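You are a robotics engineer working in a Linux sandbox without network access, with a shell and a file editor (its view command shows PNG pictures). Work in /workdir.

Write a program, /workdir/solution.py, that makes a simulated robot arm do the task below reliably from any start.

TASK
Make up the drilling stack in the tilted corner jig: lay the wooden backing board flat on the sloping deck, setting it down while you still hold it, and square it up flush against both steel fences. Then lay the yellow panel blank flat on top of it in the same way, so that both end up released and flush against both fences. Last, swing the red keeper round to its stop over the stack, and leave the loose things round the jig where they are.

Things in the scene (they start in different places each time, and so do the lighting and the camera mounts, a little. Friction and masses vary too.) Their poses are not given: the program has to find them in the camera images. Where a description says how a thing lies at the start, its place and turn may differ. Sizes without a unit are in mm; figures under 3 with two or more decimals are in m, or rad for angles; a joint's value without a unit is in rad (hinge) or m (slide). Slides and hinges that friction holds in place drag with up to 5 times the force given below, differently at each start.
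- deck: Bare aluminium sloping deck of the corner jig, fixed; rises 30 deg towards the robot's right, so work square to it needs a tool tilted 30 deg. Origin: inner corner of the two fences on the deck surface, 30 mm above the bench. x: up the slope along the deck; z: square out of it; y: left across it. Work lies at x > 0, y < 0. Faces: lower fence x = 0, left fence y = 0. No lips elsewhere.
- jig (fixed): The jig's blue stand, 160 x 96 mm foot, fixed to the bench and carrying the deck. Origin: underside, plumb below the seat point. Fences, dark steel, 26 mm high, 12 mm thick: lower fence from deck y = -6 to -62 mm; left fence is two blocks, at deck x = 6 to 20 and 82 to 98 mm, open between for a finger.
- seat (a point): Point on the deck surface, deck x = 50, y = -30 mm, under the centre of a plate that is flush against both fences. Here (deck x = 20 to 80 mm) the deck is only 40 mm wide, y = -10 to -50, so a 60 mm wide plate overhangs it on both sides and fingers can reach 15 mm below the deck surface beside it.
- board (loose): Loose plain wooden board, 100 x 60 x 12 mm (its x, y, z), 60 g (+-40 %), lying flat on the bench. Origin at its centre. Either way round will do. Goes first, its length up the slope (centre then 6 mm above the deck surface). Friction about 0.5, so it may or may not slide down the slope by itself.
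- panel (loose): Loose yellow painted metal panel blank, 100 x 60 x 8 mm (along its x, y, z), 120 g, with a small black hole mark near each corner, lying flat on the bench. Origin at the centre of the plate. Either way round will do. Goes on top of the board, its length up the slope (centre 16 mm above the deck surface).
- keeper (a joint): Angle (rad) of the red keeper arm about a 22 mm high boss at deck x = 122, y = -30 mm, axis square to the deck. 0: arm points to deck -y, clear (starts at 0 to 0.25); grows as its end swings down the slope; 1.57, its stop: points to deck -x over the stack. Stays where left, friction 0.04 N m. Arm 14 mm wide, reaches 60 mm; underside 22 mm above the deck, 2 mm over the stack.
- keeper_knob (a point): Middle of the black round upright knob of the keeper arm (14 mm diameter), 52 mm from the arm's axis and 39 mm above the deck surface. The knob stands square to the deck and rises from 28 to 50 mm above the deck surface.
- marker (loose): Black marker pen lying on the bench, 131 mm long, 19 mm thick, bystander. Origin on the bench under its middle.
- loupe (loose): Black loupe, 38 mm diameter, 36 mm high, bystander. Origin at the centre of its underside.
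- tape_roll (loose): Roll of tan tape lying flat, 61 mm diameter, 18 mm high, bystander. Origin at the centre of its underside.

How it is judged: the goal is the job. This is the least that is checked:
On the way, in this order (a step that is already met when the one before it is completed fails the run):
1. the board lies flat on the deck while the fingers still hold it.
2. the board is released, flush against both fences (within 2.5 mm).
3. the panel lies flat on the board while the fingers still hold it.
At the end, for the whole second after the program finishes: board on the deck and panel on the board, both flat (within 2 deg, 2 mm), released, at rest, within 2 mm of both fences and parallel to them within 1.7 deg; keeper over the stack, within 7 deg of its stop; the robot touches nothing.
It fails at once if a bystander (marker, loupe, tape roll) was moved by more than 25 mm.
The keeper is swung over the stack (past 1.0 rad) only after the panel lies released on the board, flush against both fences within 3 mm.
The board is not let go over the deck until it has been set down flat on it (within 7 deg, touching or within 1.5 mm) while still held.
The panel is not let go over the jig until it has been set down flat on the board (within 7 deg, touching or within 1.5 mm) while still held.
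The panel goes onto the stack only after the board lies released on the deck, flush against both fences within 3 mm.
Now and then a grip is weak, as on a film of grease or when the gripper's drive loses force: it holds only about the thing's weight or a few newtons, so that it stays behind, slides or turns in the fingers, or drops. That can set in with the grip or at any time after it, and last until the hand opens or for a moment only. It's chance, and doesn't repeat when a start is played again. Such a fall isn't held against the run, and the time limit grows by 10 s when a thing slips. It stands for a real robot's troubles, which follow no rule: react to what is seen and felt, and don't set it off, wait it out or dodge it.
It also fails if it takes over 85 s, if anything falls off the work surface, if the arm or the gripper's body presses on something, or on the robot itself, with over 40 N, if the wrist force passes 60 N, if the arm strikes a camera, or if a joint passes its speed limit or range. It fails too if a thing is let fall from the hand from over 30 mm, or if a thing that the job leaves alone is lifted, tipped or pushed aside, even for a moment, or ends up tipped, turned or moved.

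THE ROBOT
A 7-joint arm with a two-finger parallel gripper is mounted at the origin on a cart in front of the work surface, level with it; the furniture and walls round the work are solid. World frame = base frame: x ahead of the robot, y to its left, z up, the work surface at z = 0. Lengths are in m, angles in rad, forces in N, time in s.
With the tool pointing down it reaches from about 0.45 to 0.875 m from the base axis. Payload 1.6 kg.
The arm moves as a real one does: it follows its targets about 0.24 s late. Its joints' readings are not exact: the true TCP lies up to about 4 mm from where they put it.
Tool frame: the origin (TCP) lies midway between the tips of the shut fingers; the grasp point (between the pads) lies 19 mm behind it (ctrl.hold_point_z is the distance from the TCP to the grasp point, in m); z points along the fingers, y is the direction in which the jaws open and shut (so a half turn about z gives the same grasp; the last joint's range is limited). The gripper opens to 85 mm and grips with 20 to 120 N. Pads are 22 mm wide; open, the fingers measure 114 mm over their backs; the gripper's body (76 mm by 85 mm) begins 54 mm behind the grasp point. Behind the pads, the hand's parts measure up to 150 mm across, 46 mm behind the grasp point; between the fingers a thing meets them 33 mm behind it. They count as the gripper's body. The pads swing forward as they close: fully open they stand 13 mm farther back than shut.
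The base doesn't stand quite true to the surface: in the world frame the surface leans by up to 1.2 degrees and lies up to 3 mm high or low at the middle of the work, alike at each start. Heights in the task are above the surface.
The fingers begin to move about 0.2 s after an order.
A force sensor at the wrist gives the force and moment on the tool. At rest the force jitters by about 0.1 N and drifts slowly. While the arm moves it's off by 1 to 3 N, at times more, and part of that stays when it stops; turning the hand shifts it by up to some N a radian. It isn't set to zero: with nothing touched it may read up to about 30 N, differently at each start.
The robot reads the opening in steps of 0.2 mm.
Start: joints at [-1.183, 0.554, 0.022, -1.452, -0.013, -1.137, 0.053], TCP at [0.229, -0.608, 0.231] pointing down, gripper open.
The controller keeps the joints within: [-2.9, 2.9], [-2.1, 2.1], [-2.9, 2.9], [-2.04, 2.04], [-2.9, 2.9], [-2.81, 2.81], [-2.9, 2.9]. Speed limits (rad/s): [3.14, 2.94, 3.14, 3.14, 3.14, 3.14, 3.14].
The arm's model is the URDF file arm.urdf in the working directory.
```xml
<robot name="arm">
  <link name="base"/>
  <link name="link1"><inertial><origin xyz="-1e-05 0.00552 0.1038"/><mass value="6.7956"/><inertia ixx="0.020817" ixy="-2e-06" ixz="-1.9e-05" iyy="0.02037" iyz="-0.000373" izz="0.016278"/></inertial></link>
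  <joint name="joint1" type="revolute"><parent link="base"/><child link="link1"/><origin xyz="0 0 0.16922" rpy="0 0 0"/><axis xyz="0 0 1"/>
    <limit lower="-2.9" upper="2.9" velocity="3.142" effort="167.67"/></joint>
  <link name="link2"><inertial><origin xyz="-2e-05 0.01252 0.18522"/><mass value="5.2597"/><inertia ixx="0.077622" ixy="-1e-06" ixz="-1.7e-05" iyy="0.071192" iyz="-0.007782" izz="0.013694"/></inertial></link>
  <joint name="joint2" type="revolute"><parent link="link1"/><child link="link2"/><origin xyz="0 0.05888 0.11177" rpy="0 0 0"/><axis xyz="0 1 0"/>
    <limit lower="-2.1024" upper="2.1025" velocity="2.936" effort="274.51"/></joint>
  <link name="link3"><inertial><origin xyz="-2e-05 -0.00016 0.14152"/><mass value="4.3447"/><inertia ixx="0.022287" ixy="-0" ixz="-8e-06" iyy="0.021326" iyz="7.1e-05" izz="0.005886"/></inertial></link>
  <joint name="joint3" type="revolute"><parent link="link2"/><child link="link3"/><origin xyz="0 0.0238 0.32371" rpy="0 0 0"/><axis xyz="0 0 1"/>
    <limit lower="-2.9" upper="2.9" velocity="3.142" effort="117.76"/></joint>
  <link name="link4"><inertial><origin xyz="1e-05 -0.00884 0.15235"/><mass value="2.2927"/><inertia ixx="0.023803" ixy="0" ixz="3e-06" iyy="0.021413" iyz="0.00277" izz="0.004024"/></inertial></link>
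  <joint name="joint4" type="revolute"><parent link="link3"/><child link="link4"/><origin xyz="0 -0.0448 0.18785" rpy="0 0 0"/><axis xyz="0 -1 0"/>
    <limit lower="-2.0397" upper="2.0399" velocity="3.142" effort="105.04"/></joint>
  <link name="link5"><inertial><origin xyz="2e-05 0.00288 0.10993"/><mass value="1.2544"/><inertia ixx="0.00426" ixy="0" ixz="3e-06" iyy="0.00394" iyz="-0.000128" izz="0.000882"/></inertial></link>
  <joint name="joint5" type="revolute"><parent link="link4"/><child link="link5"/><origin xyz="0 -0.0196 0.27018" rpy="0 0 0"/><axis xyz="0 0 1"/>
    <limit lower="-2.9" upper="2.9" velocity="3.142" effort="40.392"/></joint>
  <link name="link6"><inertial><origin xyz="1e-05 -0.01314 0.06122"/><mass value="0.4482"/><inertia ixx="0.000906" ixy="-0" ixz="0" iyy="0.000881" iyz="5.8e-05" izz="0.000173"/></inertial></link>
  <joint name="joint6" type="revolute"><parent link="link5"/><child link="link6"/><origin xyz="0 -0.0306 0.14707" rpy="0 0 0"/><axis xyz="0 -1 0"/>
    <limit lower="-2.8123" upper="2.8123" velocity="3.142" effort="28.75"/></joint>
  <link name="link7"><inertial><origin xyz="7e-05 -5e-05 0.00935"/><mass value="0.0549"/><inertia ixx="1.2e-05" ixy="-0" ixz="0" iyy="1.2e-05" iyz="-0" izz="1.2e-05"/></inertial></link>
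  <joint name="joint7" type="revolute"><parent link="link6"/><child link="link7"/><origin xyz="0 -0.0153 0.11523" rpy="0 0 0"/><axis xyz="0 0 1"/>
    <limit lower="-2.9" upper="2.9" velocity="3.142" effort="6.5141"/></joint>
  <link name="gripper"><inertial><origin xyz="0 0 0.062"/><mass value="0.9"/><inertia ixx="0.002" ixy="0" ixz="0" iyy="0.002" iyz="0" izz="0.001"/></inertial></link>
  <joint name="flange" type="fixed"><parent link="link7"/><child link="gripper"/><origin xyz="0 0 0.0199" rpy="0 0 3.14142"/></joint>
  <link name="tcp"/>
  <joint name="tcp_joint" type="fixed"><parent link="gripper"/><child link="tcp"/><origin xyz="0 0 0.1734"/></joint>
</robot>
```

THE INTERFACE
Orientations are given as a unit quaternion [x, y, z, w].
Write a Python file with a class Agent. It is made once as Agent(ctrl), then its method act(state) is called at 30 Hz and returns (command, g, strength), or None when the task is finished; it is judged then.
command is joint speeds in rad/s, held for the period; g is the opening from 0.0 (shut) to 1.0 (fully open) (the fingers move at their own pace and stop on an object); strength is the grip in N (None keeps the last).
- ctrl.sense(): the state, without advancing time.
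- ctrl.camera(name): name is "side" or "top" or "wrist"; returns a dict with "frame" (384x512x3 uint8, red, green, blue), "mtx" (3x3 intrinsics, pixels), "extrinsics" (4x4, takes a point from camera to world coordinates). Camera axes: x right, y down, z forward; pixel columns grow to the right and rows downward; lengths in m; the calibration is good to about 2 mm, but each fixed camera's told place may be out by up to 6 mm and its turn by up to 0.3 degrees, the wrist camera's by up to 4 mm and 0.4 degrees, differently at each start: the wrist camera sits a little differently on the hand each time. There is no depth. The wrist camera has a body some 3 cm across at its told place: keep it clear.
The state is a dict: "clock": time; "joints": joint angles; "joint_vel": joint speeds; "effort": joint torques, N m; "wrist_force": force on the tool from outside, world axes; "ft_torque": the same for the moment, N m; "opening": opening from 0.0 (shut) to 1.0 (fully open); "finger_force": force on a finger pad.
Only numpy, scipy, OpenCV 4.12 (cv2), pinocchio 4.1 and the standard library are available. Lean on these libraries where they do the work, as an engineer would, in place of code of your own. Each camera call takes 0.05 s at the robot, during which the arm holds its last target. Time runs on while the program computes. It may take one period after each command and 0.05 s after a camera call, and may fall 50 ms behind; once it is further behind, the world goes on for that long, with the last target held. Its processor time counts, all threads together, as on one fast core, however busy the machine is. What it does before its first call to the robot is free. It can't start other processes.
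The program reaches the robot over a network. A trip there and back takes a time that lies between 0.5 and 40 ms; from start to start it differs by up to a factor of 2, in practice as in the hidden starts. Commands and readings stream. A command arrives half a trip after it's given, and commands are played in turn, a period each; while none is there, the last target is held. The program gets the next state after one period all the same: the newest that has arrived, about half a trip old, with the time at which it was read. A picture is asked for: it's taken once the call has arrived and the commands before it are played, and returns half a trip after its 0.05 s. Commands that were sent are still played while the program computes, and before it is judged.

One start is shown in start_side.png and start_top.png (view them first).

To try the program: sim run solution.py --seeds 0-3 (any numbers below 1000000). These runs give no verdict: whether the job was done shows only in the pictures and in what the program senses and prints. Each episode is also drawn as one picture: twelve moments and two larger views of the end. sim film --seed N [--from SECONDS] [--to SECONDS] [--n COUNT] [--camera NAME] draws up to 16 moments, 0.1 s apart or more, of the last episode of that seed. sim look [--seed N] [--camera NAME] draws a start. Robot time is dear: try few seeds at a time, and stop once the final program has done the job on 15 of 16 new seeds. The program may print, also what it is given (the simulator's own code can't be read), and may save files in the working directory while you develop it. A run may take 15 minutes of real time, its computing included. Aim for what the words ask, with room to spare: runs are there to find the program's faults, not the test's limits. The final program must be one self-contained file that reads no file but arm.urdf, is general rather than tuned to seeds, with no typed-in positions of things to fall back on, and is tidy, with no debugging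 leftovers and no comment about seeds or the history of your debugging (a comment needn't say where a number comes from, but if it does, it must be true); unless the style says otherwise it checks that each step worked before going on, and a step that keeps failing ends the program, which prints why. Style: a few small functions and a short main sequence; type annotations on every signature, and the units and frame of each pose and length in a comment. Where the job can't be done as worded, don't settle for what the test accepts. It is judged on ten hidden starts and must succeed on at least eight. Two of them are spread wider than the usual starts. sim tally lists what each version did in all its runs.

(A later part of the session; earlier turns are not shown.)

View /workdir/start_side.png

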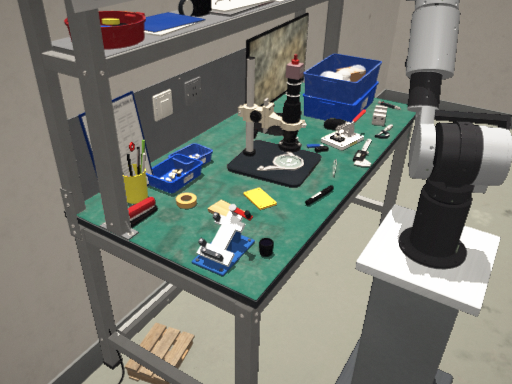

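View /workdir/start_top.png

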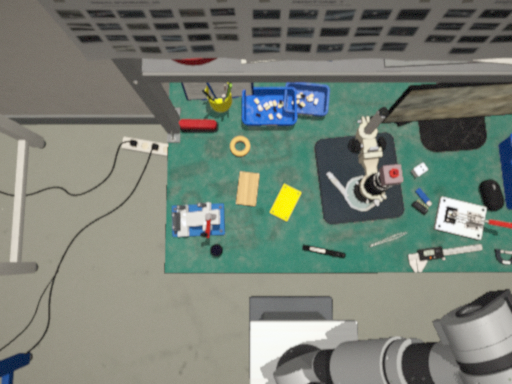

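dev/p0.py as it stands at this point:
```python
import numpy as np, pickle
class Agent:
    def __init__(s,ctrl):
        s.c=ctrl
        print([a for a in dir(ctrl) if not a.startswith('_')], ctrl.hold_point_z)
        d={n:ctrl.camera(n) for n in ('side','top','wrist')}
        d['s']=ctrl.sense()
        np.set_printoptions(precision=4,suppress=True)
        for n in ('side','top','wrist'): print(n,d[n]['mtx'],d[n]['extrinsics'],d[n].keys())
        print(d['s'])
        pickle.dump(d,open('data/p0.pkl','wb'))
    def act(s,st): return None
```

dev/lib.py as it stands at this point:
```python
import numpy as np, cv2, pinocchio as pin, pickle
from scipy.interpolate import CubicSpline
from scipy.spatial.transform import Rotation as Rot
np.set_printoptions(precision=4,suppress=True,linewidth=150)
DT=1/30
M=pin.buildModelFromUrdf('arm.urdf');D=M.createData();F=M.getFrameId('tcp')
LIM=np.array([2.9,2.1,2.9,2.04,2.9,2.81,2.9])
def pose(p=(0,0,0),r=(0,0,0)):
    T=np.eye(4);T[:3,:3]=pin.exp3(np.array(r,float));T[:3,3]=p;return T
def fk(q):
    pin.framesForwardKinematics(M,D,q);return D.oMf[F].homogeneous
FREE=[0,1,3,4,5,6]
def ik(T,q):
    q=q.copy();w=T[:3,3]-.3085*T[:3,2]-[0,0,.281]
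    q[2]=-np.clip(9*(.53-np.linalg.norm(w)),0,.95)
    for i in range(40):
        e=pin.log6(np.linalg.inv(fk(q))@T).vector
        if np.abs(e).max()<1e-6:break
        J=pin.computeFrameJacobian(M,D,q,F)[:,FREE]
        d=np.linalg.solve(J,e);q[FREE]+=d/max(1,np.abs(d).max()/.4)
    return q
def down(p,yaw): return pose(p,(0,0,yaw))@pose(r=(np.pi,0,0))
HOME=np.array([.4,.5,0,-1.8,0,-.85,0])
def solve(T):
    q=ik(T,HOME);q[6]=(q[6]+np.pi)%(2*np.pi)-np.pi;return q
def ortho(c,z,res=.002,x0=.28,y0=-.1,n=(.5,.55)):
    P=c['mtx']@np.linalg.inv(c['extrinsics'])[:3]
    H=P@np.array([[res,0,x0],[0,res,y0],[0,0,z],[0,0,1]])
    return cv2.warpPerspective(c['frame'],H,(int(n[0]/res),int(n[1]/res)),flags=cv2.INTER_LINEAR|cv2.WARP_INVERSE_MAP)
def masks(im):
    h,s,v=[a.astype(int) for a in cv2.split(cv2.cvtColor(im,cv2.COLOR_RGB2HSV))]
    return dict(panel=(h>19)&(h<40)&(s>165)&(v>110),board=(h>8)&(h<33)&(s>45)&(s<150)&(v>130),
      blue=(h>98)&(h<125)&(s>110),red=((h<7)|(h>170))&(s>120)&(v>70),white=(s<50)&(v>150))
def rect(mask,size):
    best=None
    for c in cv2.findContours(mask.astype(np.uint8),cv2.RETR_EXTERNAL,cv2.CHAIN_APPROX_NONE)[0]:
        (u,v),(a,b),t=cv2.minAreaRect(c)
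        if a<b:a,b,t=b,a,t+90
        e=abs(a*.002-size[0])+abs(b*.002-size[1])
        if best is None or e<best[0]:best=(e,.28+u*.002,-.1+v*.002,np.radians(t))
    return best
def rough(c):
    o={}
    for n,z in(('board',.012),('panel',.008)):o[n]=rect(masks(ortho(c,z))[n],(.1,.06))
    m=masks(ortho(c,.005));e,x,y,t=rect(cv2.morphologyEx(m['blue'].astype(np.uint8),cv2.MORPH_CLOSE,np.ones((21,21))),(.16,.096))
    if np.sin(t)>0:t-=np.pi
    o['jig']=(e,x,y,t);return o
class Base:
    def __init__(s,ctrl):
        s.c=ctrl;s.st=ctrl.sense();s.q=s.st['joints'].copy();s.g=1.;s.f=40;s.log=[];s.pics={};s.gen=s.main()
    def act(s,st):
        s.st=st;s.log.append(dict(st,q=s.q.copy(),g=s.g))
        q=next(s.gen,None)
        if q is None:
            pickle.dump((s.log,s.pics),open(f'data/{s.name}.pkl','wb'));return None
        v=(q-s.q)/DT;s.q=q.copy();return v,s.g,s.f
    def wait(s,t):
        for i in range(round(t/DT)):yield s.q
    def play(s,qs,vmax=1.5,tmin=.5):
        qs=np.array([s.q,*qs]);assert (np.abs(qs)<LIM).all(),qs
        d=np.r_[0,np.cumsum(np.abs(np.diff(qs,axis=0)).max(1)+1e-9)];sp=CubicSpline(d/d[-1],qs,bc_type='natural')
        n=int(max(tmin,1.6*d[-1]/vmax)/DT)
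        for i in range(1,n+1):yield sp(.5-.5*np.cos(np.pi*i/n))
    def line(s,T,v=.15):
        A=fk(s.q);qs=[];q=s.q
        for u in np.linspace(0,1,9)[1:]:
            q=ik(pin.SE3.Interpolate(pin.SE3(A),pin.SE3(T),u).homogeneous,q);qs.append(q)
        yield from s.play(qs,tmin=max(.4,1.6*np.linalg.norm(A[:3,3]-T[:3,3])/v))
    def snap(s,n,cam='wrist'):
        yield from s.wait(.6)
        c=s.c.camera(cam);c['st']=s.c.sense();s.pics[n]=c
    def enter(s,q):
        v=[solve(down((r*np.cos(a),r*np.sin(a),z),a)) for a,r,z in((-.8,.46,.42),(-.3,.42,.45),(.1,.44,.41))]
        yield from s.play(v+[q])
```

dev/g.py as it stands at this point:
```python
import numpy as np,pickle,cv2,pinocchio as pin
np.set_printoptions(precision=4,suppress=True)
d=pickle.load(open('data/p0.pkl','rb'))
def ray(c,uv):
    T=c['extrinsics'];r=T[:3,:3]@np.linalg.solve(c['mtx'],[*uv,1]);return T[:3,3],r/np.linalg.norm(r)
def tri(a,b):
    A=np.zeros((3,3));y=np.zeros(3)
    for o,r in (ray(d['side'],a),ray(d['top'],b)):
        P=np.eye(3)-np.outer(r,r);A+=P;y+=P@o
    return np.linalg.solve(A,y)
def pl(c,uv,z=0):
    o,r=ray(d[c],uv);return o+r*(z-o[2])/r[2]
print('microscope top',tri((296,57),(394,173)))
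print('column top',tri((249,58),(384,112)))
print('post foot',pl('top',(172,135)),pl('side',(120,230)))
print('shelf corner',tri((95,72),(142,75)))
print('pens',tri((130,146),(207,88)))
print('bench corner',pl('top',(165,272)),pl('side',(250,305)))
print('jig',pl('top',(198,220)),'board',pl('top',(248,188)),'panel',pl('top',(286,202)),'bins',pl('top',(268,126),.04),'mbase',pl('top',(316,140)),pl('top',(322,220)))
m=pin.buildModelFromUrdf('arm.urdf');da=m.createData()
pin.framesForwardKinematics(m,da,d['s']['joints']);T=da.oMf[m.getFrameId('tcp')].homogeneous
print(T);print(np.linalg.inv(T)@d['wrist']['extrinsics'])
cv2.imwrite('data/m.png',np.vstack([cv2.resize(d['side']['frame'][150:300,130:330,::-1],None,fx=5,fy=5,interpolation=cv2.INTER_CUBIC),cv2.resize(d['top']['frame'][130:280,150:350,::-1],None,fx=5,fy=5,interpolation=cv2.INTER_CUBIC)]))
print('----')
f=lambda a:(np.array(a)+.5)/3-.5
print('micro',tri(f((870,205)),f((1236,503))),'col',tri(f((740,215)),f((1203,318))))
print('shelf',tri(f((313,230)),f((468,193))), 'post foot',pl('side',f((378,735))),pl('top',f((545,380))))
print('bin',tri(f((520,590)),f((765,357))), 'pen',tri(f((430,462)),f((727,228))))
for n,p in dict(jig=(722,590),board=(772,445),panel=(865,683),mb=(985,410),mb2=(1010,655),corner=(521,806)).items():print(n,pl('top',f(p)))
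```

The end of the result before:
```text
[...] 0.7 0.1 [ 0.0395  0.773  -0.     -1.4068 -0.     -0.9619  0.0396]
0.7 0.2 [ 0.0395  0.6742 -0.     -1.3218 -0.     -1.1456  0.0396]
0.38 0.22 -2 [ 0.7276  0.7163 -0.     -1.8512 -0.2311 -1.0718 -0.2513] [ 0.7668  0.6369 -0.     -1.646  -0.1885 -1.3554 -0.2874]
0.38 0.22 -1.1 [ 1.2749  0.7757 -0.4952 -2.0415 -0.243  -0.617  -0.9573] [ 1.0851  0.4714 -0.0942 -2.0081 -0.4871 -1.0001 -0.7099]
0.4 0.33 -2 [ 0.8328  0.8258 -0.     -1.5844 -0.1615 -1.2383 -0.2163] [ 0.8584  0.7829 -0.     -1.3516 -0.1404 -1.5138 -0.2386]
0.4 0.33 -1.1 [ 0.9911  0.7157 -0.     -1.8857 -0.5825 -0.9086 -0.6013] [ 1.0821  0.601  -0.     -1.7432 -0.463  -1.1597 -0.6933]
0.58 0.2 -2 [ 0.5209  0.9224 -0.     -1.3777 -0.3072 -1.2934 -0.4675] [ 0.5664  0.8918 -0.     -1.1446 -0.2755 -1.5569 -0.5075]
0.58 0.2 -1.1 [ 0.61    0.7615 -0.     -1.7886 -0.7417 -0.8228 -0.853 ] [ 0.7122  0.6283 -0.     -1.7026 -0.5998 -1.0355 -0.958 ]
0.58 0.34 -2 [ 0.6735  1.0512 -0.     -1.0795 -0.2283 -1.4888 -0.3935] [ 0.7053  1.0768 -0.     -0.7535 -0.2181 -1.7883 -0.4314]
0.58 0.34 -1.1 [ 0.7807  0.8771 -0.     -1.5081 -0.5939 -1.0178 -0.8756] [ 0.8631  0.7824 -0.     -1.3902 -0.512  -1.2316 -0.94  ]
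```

```bash
cd /workdir; sed -i "s/m\['blue'\].astype(np.uint8),cv2.MORPH_CLOSE,np.ones((21,21))/(m['blue']|m['white']|m['red']).astype(np.uint8),cv2.MORPH_CLOSE,np.ones((5,5))/" dev/lib.py; cat dev/lib.py dev/p1_body.py > dev/p1.py
python3 - <<'E' && sim run dev/p1.py --seeds 0
exec(open('dev/lib.py').read())
o=rough(pickle.load(open('data/p0.pkl','rb'))['top']);print(o);assert o['jig'][0]<.03
E
```

```text
{'board': (0.007822784423828125, 0.657839111328125, 0.16934069824218748, np.float64(0.9048270232708064)), 'panel': (0.0022583236694335915, 0.4183903961181641, 0.07754109191894532, np.float64(1.9974238144651213)), 'jig': (0.012198356628417978, 0.5177200622558594, 0.220462646484375, np.float64(-1.7390030459829007))}
seed 0: ran (33.85 s)
  peaks (forces smoothed over 0.04 s; joint_speed as a share of its limit): {'wrist_N': 20.83, 'joint_speed': 0.48}
  printed:
    {'board': (0.00815978240966797, 0.6577066040039063, 0.16944479370117185, np.float64(0.9048270232708064)), 'panel': (0.001761764526367185, 0.41816436767578125, 0.0774383544921875, np.float64(1.9974238144651213)), 'jig': (0.012299148559570316, 0.5175946044921875, 0.22056756591796875, np.float64(-1.7359450712612172))}
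    descend 19.3167
    touch 20.65 [ 0.6577  0.1694 -0.0107] [ 0.6578  0.1694 -0.0085]
seed 0 drawn, picture: /workdir/pics/film_2_0.png
1 run
```

```bash
cd /workdir; ls data; python3 - <<'E'
exec(open('dev/lib.py').read())
log,p=pickle.load(open('data/p1_517.pkl','rb'))
def sheet(ns,f,k=1.9):
    ims=[cv2.resize(p[n]['frame'][:,:,::-1],None,fx=k,fy=k,interpolation=cv2.INTER_CUBIC) for n in ns]
    cv2.imwrite(f,np.vstack([np.hstack(ims[i:i+2]) for i in range(0,len(ims),2)]))
sheet(['j0','j1','j2','j3'],'data/m.png');sheet(['j4','j5','panel','board'],'data/m2.png',1.4);sheet(['grip','held','g0.85','g0.5','g0.2','g0'],'data/m3.png',1.4)
for l in log:
    if 19<l['clock']<25.5 and round(l['clock']*30)%2==0 or 20.4<l['clock']<21:print('%.3f'%l['clock'],fk(l['q'])[:3,3]*1e3,fk(l['joints'])[:3,3]*1e3,l['wrist_force'].round(1),l['g'],'%.3f %.1f'%(l['opening'],l['finger_force']))
E
```

View /workdir/pics/film_2_0.png

View /workdir/data/m.png

View /workdir/data/m2.png

View /workdir/data/m3.png

```text
m.png
m2.png
p0.pkl
p1_517.pkl
top_1.png
top_10.png
top_11.png
top_12.png
top_2.png
top_3.png
top_4.png
top_5.png
top_6.png
top_7.png
top_8.png
top_9.png
19.050 [657.7066 169.4448  -0.    ] [657.7373 169.3783   1.3939] [-3.2 -2.4 -8.7] 1.0 1.001 0.0
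19.083 [657.7066 169.4448  -0.    ] [657.8931 169.4229   1.3317] [-3.4 -2.3 -8.8] 1.0 1.001 0.0
19.117 [657.7066 169.4448  -0.    ] [657.9937 169.452    1.2784] [-3.3 -2.2 -8.5] 1.0 1.001 0.0
19.150 [657.7066 169.4448  -0.    ] [658.0577 169.4749   1.2207] [-3.1 -2.3 -8.6] 1.0 1.001 0.0
19.250 [657.7066 169.4448  -0.    ] [658.0566 169.4787   0.9242] [-3.4 -2.1 -8.6] 1.0 1.001 0.0
19.283 [657.7066 169.4448  -0.    ] [658.0235 169.4651   0.7934] [-3.5 -2.1 -8.8] 1.0 1.001 0.0
19.317 [657.7066 169.4448  -0.    ] [657.9836 169.4597   0.6775] [-3.4 -2.2 -8.9] 1.0 1.001 0.0
19.350 [657.7065 169.4448  -0.2667] [657.9508 169.4453   0.5693] [-3.4 -2.2 -9. ] 1.0 1.001 0.0
19.450 [657.7065 169.4448  -1.0667] [657.8695 169.419    0.3008] [-3.6 -2.1 -8.6] 1.0 1.001 0.0
19.483 [657.7065 169.4448  -1.3333] [657.8649 169.4196   0.2121] [-3.5 -2.1 -9. ] 1.0 1.001 0.0
19.517 [657.7065 169.4448  -1.6   ] [657.8594 169.4147   0.0878] [-3.3 -2.1 -8.5] 1.0 1.001 0.0
19.550 [657.7065 169.4448  -1.8667] [657.8617 169.4162  -0.0653] [-3.3 -2.1 -8.9] 1.0 1.001 0.0
19.650 [657.7065 169.4448  -2.6667] [657.8196 169.4024  -0.714 ] [-3.3 -1.8 -8.5] 1.0 1.001 0.0
19.683 [657.7065 169.4448  -2.9333] [657.8018 169.4069  -0.9735] [-3.4 -1.8 -8.7] 1.0 1.001 0.0
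19.717 [657.7065 169.4448  -3.2   ] [657.7773 169.3869  -1.2455] [-3.5 -2.  -8.3] 1.0 1.001 0.0
19.750 [657.7065 169.4448  -3.4667] [657.759  169.3904  -1.5225] [-3.5 -2.1 -8.5] 1.0 1.001 0.0
19.850 [657.7065 169.4448  -4.2667] [657.7359 169.3832  -2.3302] [-3.6 -2.1 -8.8] 1.0 1.001 0.0
19.883 [657.7065 169.4448  -4.5333] [657.7388 169.3768  -2.5929] [-3.6 -2.  -8.7] 1.0 1.001 0.0
19.917 [657.7065 169.4448  -4.8   ] [657.7453 169.3729  -2.8485] [-3.4 -2.2 -8.5] 1.0 1.001 0.0
19.950 [657.7065 169.4448  -5.0667] [657.7367 169.3769  -3.1138] [-3.5 -2.2 -8.4] 1.0 1.001 0.0
20.050 [657.7065 169.4448  -5.8667] [657.7374 169.3788  -3.9031] [-3.5 -2.1 -8.8] 1.0 1.001 0.0
20.083 [657.7065 169.4448  -6.1333] [657.7379 169.3816  -4.1605] [-3.5 -1.8 -8.8] 1.0 1.001 0.0
20.117 [657.7065 169.4448  -6.4   ] [657.7472 169.3813  -4.4202] [-3.4 -1.9 -8.5] 1.0 1.001 0.0
20.150 [657.7065 169.4448  -6.6667] [657.7428 169.3833  -4.6878] [-3.2 -2.1 -8.4] 1.0 1.001 0.0
20.250 [657.7065 169.4448  -7.4667] [657.7481 169.3827  -5.4792] [-3.5 -1.9 -8.6] 1.0 1.001 0.0
20.283 [657.7065 169.4448  -7.7333] [657.7486 169.3823  -5.745 ] [-3.5 -2.2 -8.5] 1.0 1.001 0.0
20.317 [657.7065 169.4448  -8.    ] [657.75   169.3828  -6.0112] [-3.3 -2.  -8.5] 1.0 1.001 0.0
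20.350 [657.7065 169.4448  -8.2667] [657.7444 169.3825  -6.2779] [-3.5 -2.  -8.6] 1.0 1.001 0.0
20.417 [657.7065 169.4448  -8.8   ] [657.7445 169.3812  -6.8156] [-3.4 -2.1 -8.6] 1.0 1.001 0.0
20.450 [657.7065 169.4448  -9.0667] [657.7471 169.3882  -7.0809] [-3.4 -2.  -8.6] 1.0 1.001 0.0
20.483 [657.7065 169.4448  -9.3333] [657.748  169.3849  -7.3428] [-3.4 -2.1 -8.6] 1.0 1.001 0.0
20.517 [657.7065 169.4448  -9.6   ] [657.7481 169.3812  -7.6109] [-3.4 -2.2 -8.6] 1.0 1.001 0.0
20.550 [657.7065 169.4448  -9.8667] [657.7491 169.3838  -7.873 ] [-3.3 -2.2 -8.8] 1.0 1.001 0.0
20.583 [657.7065 169.4448 -10.1333] [657.7499 169.3843  -8.1409] [-3.1 -2.  -8.6] 1.0 1.001 0.0
20.617 [657.7065 169.4448 -10.4   ] [657.7456 169.3911  -8.4095] [-3.1 -2.  -8.8] 1.0 1.001 0.0
20.650 [657.7065 169.4448 -10.6667] [657.7662 169.3872  -8.5433] [-5.5 -1.9 -0.5] 1.0 1.001 4.1
20.683 [657.7065 169.4448 -10.6667] [657.7769 169.3734  -8.5564] [-6.  -1.9  1.9] 1.0 1.001 5.2
20.717 [657.7065 169.4448 -10.6667] [657.7676 169.3789  -8.5648] [-6.1 -1.9  1.9] 1.0 1.001 5.2
20.750 [657.7065 169.4448 -10.6667] [657.7783 169.3861  -8.561 ] [-6.5 -2.   2.3] 1.0 1.001 5.5
20.783 [657.7065 169.4448 -10.6667] [657.7896 169.3831  -8.5755] [-7.3 -2.   4. ] 1.0 1.001 6.4
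20.817 [657.7065 169.4448 -10.6667] [657.7875 169.382   -8.5986] [-7.7 -1.9  6.1] 1.0 1.001 7.4
20.850 [657.7065 169.4448 -10.6667] [657.7905 169.3795  -8.6034] [-8.1 -2.   7. ] 1.0 1.001 7.8
20.883 [657.7065 169.4448 -10.6667] [657.7963 169.378   -8.6039] [-8.3 -2.   7.1] 1.0 1.001 7.9
20.917 [657.7065 169.4448 -10.6667] [657.7908 169.3759  -8.6118] [-8.7 -1.8  7.4] 1.0 1.001 8.1
20.950 [657.7065 169.4448 -10.6667] [657.8023 169.3793  -8.6082] [-8.6 -1.8  7.9] 1.0 1.001 8.3
20.983 [657.7065 169.4448 -10.6667] [657.7954 169.3877  -8.6189] [-8.8 -2.1  8.3] 1.0 1.001 8.4
21.050 [657.7065 169.4448 -10.6667] [657.7972 169.3881  -8.622 ] [-8.9 -2.   8.4] 1.0 1.001 8.5
21.083 [657.7065 169.4448 -10.6667] [657.7978 169.3803  -8.6194] [-9.  -2.1  8.4] 1.0 1.001 8.6
21.117 [657.7065 169.4448 -10.6667] [657.8046 169.3807  -8.6164] [-9.1 -1.8  8.4] 1.0 1.001 8.6
21.150 [657.7065 169.4448 -10.6667] [657.8046 169.3805  -8.6189] [-9.  -1.9  8.5] 1.0 1.001 8.7
21.250 [657.7065 169.4448 -10.6667] [657.803  169.3879  -8.6187] [-9.1 -2.   8.6] 1.0 1.001 8.7
21.283 [657.7065 169.4448 -10.6667] [657.8047 169.389   -8.6194] [-9.1 -1.8  8.7] 1.0 1.001 8.7
21.317 [657.7065 169.4448 -10.6667] [657.807  169.3837  -8.6183] [-9.1 -1.9  8.4] 1.0 1.001 8.7
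21.350 [657.7065 169.4448 -10.6667] [657.8011 169.384   -8.6209] [-9.1 -2.1  8.6] 1.0 1.001 8.7
21.450 [657.7056 169.4445  -9.3387] [657.8023 169.3856  -8.6187] [-9.  -2.   8.7] 1.0 1.001 8.7
21.483 [657.7057 169.4445  -8.4026] [657.8037 169.3765  -8.6174] [-9.1 -2.   8.8] 1.0 1.001 8.7
21.517 [657.7057 169.4445  -7.3142] [657.8017 169.3848  -8.6226] [-9.1 -2.1  8.9] 1.0 1.001 8.7
21.550 [657.7057 169.4445  -6.1485] [657.8086 169.3868  -8.6158] [-9.3 -1.8  8.7] 1.0 1.001 8.7
21.650 [657.7057 169.4445  -2.9758] [657.7847 169.3884  -8.5688] [-7.5 -1.8  3. ] 1.0 1.001 5.9
21.683 [657.7058 169.4445  -2.2652] [657.7766 169.3915  -8.4909] [-5.1 -2.1 -5.3] 1.0 1.001 1.8
21.717 [657.7058 169.4445  -1.8189] [657.8405 169.4008  -8.3502] [-3.  -1.9 -8.8] 1.0 1.001 0.0
21.750 [657.7057 169.4445  -1.6666] [657.7687 169.3933  -8.0947] [-3.1 -1.4 -9. ] 1.0 1.001 0.0
21.850 [657.7057 169.4445  -1.6666] [657.2542 169.2363  -6.1226] [-2.8 -2.  -8.2] 1.0 1.001 0.0
21.883 [657.7057 169.4445  -1.6666] [657.2805 169.2374  -5.2733] [-3.3 -2.1 -8.3] 1.0 1.001 0.0
21.917 [657.7057 169.4445  -1.6666] [657.3303 169.2551  -4.4893] [-3.4 -1.9 -7.9] 1.0 1.001 0.0
21.950 [657.7057 169.4445  -1.6666] [657.3858 169.2742  -3.8128] [-3.4 -1.9 -8.4] 1.0 1.001 0.0
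22.050 [657.7057 169.4445  -1.6666] [657.4457 169.3006  -2.5941] [-3.6 -2.  -8.5] 1.0 1.001 0.0
22.083 [657.7057 169.4445  -1.6666] [657.432  169.2878  -2.4131] [-3.4 -2.  -8.4] 1.0 1.001 0.0
22.117 [657.7057 169.4445  -1.6666] [657.4102 169.281   -2.2987] [-3.4 -2.1 -8.6] 1.0 1.001 0.0
22.150 [657.7057 169.4445  -1.6666] [657.3839 169.2717  -2.229 ] [-3.7 -1.9 -8.8] 1.0 1.001 0.0
22.250 [657.7057 169.4445  -1.6666] [657.3127 169.2564  -2.1388] [-3.6 -2.1 -8.8] 0 1.001 0.0
22.283 [657.7057 169.4445  -1.6666] [657.3085 169.2482  -2.1051] [-3.4 -2.  -8.7] 0 1.001 0.0
22.317 [657.7057 169.4445  -1.6666] [657.3012 169.2469  -2.0842] [-3.5 -1.8 -8.6] 0 1.001 0.0
22.350 [657.7057 169.4445  -1.6666] [657.3014 169.2428  -2.0516] [-3.5 -1.7 -8.8] 0 1.001 0.0
22.450 [657.7057 169.4445  -1.6666] [657.3074 169.2561  -1.97  ] [-3.5 -1.9 -8.6] 0 0.885 0.0
22.483 [657.7057 169.4445  -1.6666] [657.3132 169.2532  -1.9433] [-3.6 -2.1 -8.7] 0 0.830 0.0
22.517 [657.7057 169.4445  -1.6666] [657.3441 169.2816  -1.8906] [-5.9 -0.9 -8. ] 0 0.776 0.1
22.550 [657.7057 169.4445  -1.6666] [658.7035 168.4467  -0.9489] [-5.1 -6.3 21.3] 0 0.719 15.7
22.650 [657.7057 169.4445  -1.6666] [658.9215 168.7232  -0.0434] [-4.2 -2.2 -9.9] 0 0.691 43.1
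22.683 [657.7057 169.4445  -1.6666] [658.9414 168.6568  -0.0266] [-3.2 -2.3 -9.3] 0 0.691 43.0
22.717 [657.7057 169.4445  -1.6666] [658.9262 168.6824  -0.0292] [-3.5 -2.2 -9.4] 0 0.691 43.0
22.750 [657.7057 169.4445  -1.6666] [658.9101 168.6767  -0.0383] [-3.6 -2.1 -9.7] 0 0.691 43.0
22.850 [657.7057 169.4445  -1.6666] [658.9408 168.6632  -0.0213] [-3.2 -2.  -9.4] 0 0.691 43.0
22.883 [657.7057 169.4445  -1.6666] [658.9234 168.6787  -0.0344] [-3.4 -1.9 -9.6] 0 0.691 43.0
22.917 [657.7057 169.4445  -1.6666] [658.9277 168.6729  -0.0277] [-3.4 -2.1 -9.4] 0 0.691 43.0
22.950 [657.7057 169.4445  -1.6666] [658.9237 168.6807  -0.032 ] [-3.5 -2.  -9.5] 0 0.691 43.0
23.050 [657.7057 169.4445  -1.6666] [658.9273 168.679   -0.0264] [-3.5 -2.  -9.3] 0 0.691 43.0
23.083 [657.7057 169.4445  -1.6666] [658.9271 168.6723  -0.0309] [-3.4 -2.1 -9.5] 0 0.691 43.0
23.117 [657.7057 169.4445  -1.6666] [658.9277 168.6717  -0.0304] [-3.3 -2.1 -9.5] 0 0.691 43.0
23.150 [657.7057 169.4445  -1.6666] [658.9277 168.6724  -0.0267] [-3.4 -2.  -9.5] 0 0.691 43.0
23.250 [657.7057 169.4445  -1.6666] [658.9238 168.6784  -0.0314] [-3.4 -2.1 -9.5] 0 0.691 43.0
23.283 [657.7057 169.4445  -1.6666] [658.9242 168.6729  -0.0303] [-3.5 -2.2 -9.4] 0 0.691 43.0
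23.317 [657.7057 169.4445  -1.6666] [658.9252 168.6715  -0.0325] [-3.4 -2.  -9.4] 0 0.691 43.0
23.350 [657.7057 169.4445  -1.6666] [658.9243 168.6758  -0.0351] [-3.4 -2.  -9.5] 0 0.691 43.0
23.450 [657.7057 169.4445  -1.6666] [658.9218 168.6698  -0.0338] [-3.5 -2.1 -9.5] 0 0.691 43.0
23.483 [657.7057 169.4445  -1.6666] [658.9333 168.6763  -0.0277] [-3.3 -2.1 -9.5] 0 0.691 43.0
23.517 [657.7057 169.4445  -1.6666] [658.9264 168.6812  -0.0283] [-3.5 -1.9 -9.5] 0 0.691 43.0
23.550 [657.7057 169.4445  -1.6666] [658.9259 168.6787  -0.0337] [-3.4 -2.  -9.3] 0 0.691 43.0
23.650 [657.7057 169.4445  -1.6666] [658.9304 168.67    -0.029 ] [-3.5 -2.3 -9.5] 0 0.691 43.0
23.683 [657.7057 169.4445  -1.6666] [658.9247 168.6729  -0.0306] [-3.4 -2.  -9.3] 0 0.691 43.0
23.717 [657.7057 169.4445  -1.6666] [658.9277 168.6749  -0.0298] [-3.5 -1.9 -9.5] 0 0.691 43.0
23.750 [657.7057 169.4445  -1.6666] [658.9241 168.6814  -0.0297] [-3.6 -2.  -9.5] 0 0.691 43.0
23.850 [657.7057 169.4445  -1.6666] [658.9302 168.6748  -0.0256] [-3.4 -2.  -9.5] 0 0.691 43.0
23.883 [657.7057 169.4445  -1.6666] [658.9312 168.6814  -0.0268] [-3.4 -2.  -9.5] 0 0.691 43.0
23.917 [657.7057 169.4445  -1.6666] [658.9255 168.6716  -0.0346] [-3.5 -2.1 -9.4] 0 0.691 43.0
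23.950 [657.7057 169.4445  -1.6666] [658.9284 168.6757  -0.0275] [-3.3 -2.1 -9.5] 0 0.691 43.0
24.050 [657.7064 169.4447  -1.126 ] [658.926  168.674   -0.0308] [-3.4 -2.1 -9.5] 0 0.691 43.0
24.083 [657.7067 169.4448   0.4584] [658.9269 168.6755  -0.0302] [-3.4 -2.2 -9.4] 0 0.691 43.0
24.117 [657.7056 169.4445   2.9719] [658.9274 168.6775  -0.032 ] [-3.4 -2.  -9.4] 0 0.691 43.0
24.150 [657.7059 169.4446   6.2298] [658.9256 168.6774  -0.0326] [-3.4 -2.1 -9.3] 0 0.691 43.0
24.250 [657.7063 169.4447  18.0221] [658.7592 168.7647   0.2971] [-2.9 -1.9 -9.7] 0 0.691 43.0
24.283 [657.7064 169.4447  21.7244] [658.3418 168.6953   1.0874] [-3.  -1.9 -9.8] 0 0.691 43.0
24.317 [657.7063 169.4447  24.887 ] [657.9285 168.6095   2.5216] [-3.7 -2.3 -9.6] 0 0.691 43.0
24.350 [657.7075 169.4451  27.3021] [657.5929 168.6291   4.5715] [-3.5 -2.3 -9.3] 0 0.691 43.0
24.450 [657.7066 169.4448  29.3333] [656.9976 168.7072  13.3838] [-4.5 -2.6 -9.3] 0 0.691 43.0
24.483 [657.7066 169.4448  29.3333] [657.1047 168.7469  16.6781] [-4.2 -2.3 -9.4] 0 0.691 43.0
24.517 [657.7066 169.4448  29.3333] [657.4341 168.8598  19.8162] [-3.9 -2.8 -8.6] 0 0.691 43.0
24.550 [657.7066 169.4448  29.3333] [657.832  168.9887  22.5702] [-3.2 -1.9 -8.7] 0 0.691 43.0
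24.650 [657.7066 169.4448  29.3333] [658.3328 169.1699  27.4362] [-3.8 -1.8 -8.8] 0 0.691 43.0
24.683 [657.7066 169.4448  29.3333] [658.2361 169.1545  28.0583] [-3.8 -1.6 -8.9] 0 0.691 43.0
24.717 [657.7066 169.4448  29.3333] [658.0757 169.1251  28.3663] [-4.  -2.  -9.3] 0 0.691 43.0
24.750 [657.7066 169.4448  29.3333] [657.8998 169.0805  28.4771] [-4.  -2.  -9.3] 0 0.691 43.0
24.850 [657.7066 169.4448  29.3333] [657.5725 168.9997  28.5295] [-3.7 -1.9 -9.4] 0 0.691 43.0
24.883 [657.7066 169.4448  29.3333] [657.5482 168.9865  28.5547] [-3.6 -1.8 -9.2] 0 0.691 43.0
24.917 [657.7066 169.4448  29.3333] [657.5355 168.9842  28.5761] [-3.7 -1.9 -9.4] 0 0.691 43.0
24.950 [657.7066 169.4448  29.3333] [657.5339 168.9861  28.5953] [-3.6 -2.  -9.4] 0 0.691 43.0
25.142 [657.7071 169.4449  28.9845] [657.6892 169.0469  29.0481] [-3.7 -2.1 -9.3] 0 0.691 43.0
25.208 [657.7076 169.4451  27.9543] [657.7382 169.0616  29.1767] [-3.6 -1.8 -9.2] 0 0.691 43.0
25.275 [657.707  169.4449  26.2892] [657.7436 169.0692  29.1928] [-3.7 -1.9 -9.4] 0 0.691 43.0
25.342 [657.7063 169.4447  24.0614] [657.7534 169.0651  29.1993] [-3.7 -1.8 -9.5] 0 0.691 43.0
25.408 [657.7066 169.4448  21.3687] [657.9201 169.1156  29.1317] [-3.7 -1.5 -9.3] 0 0.691 43.0
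25.475 [657.7066 169.4448  18.3335] [658.4349 169.2683  28.3165] [-3.4 -1.8 -9.4] 0 0.691 43.0
```

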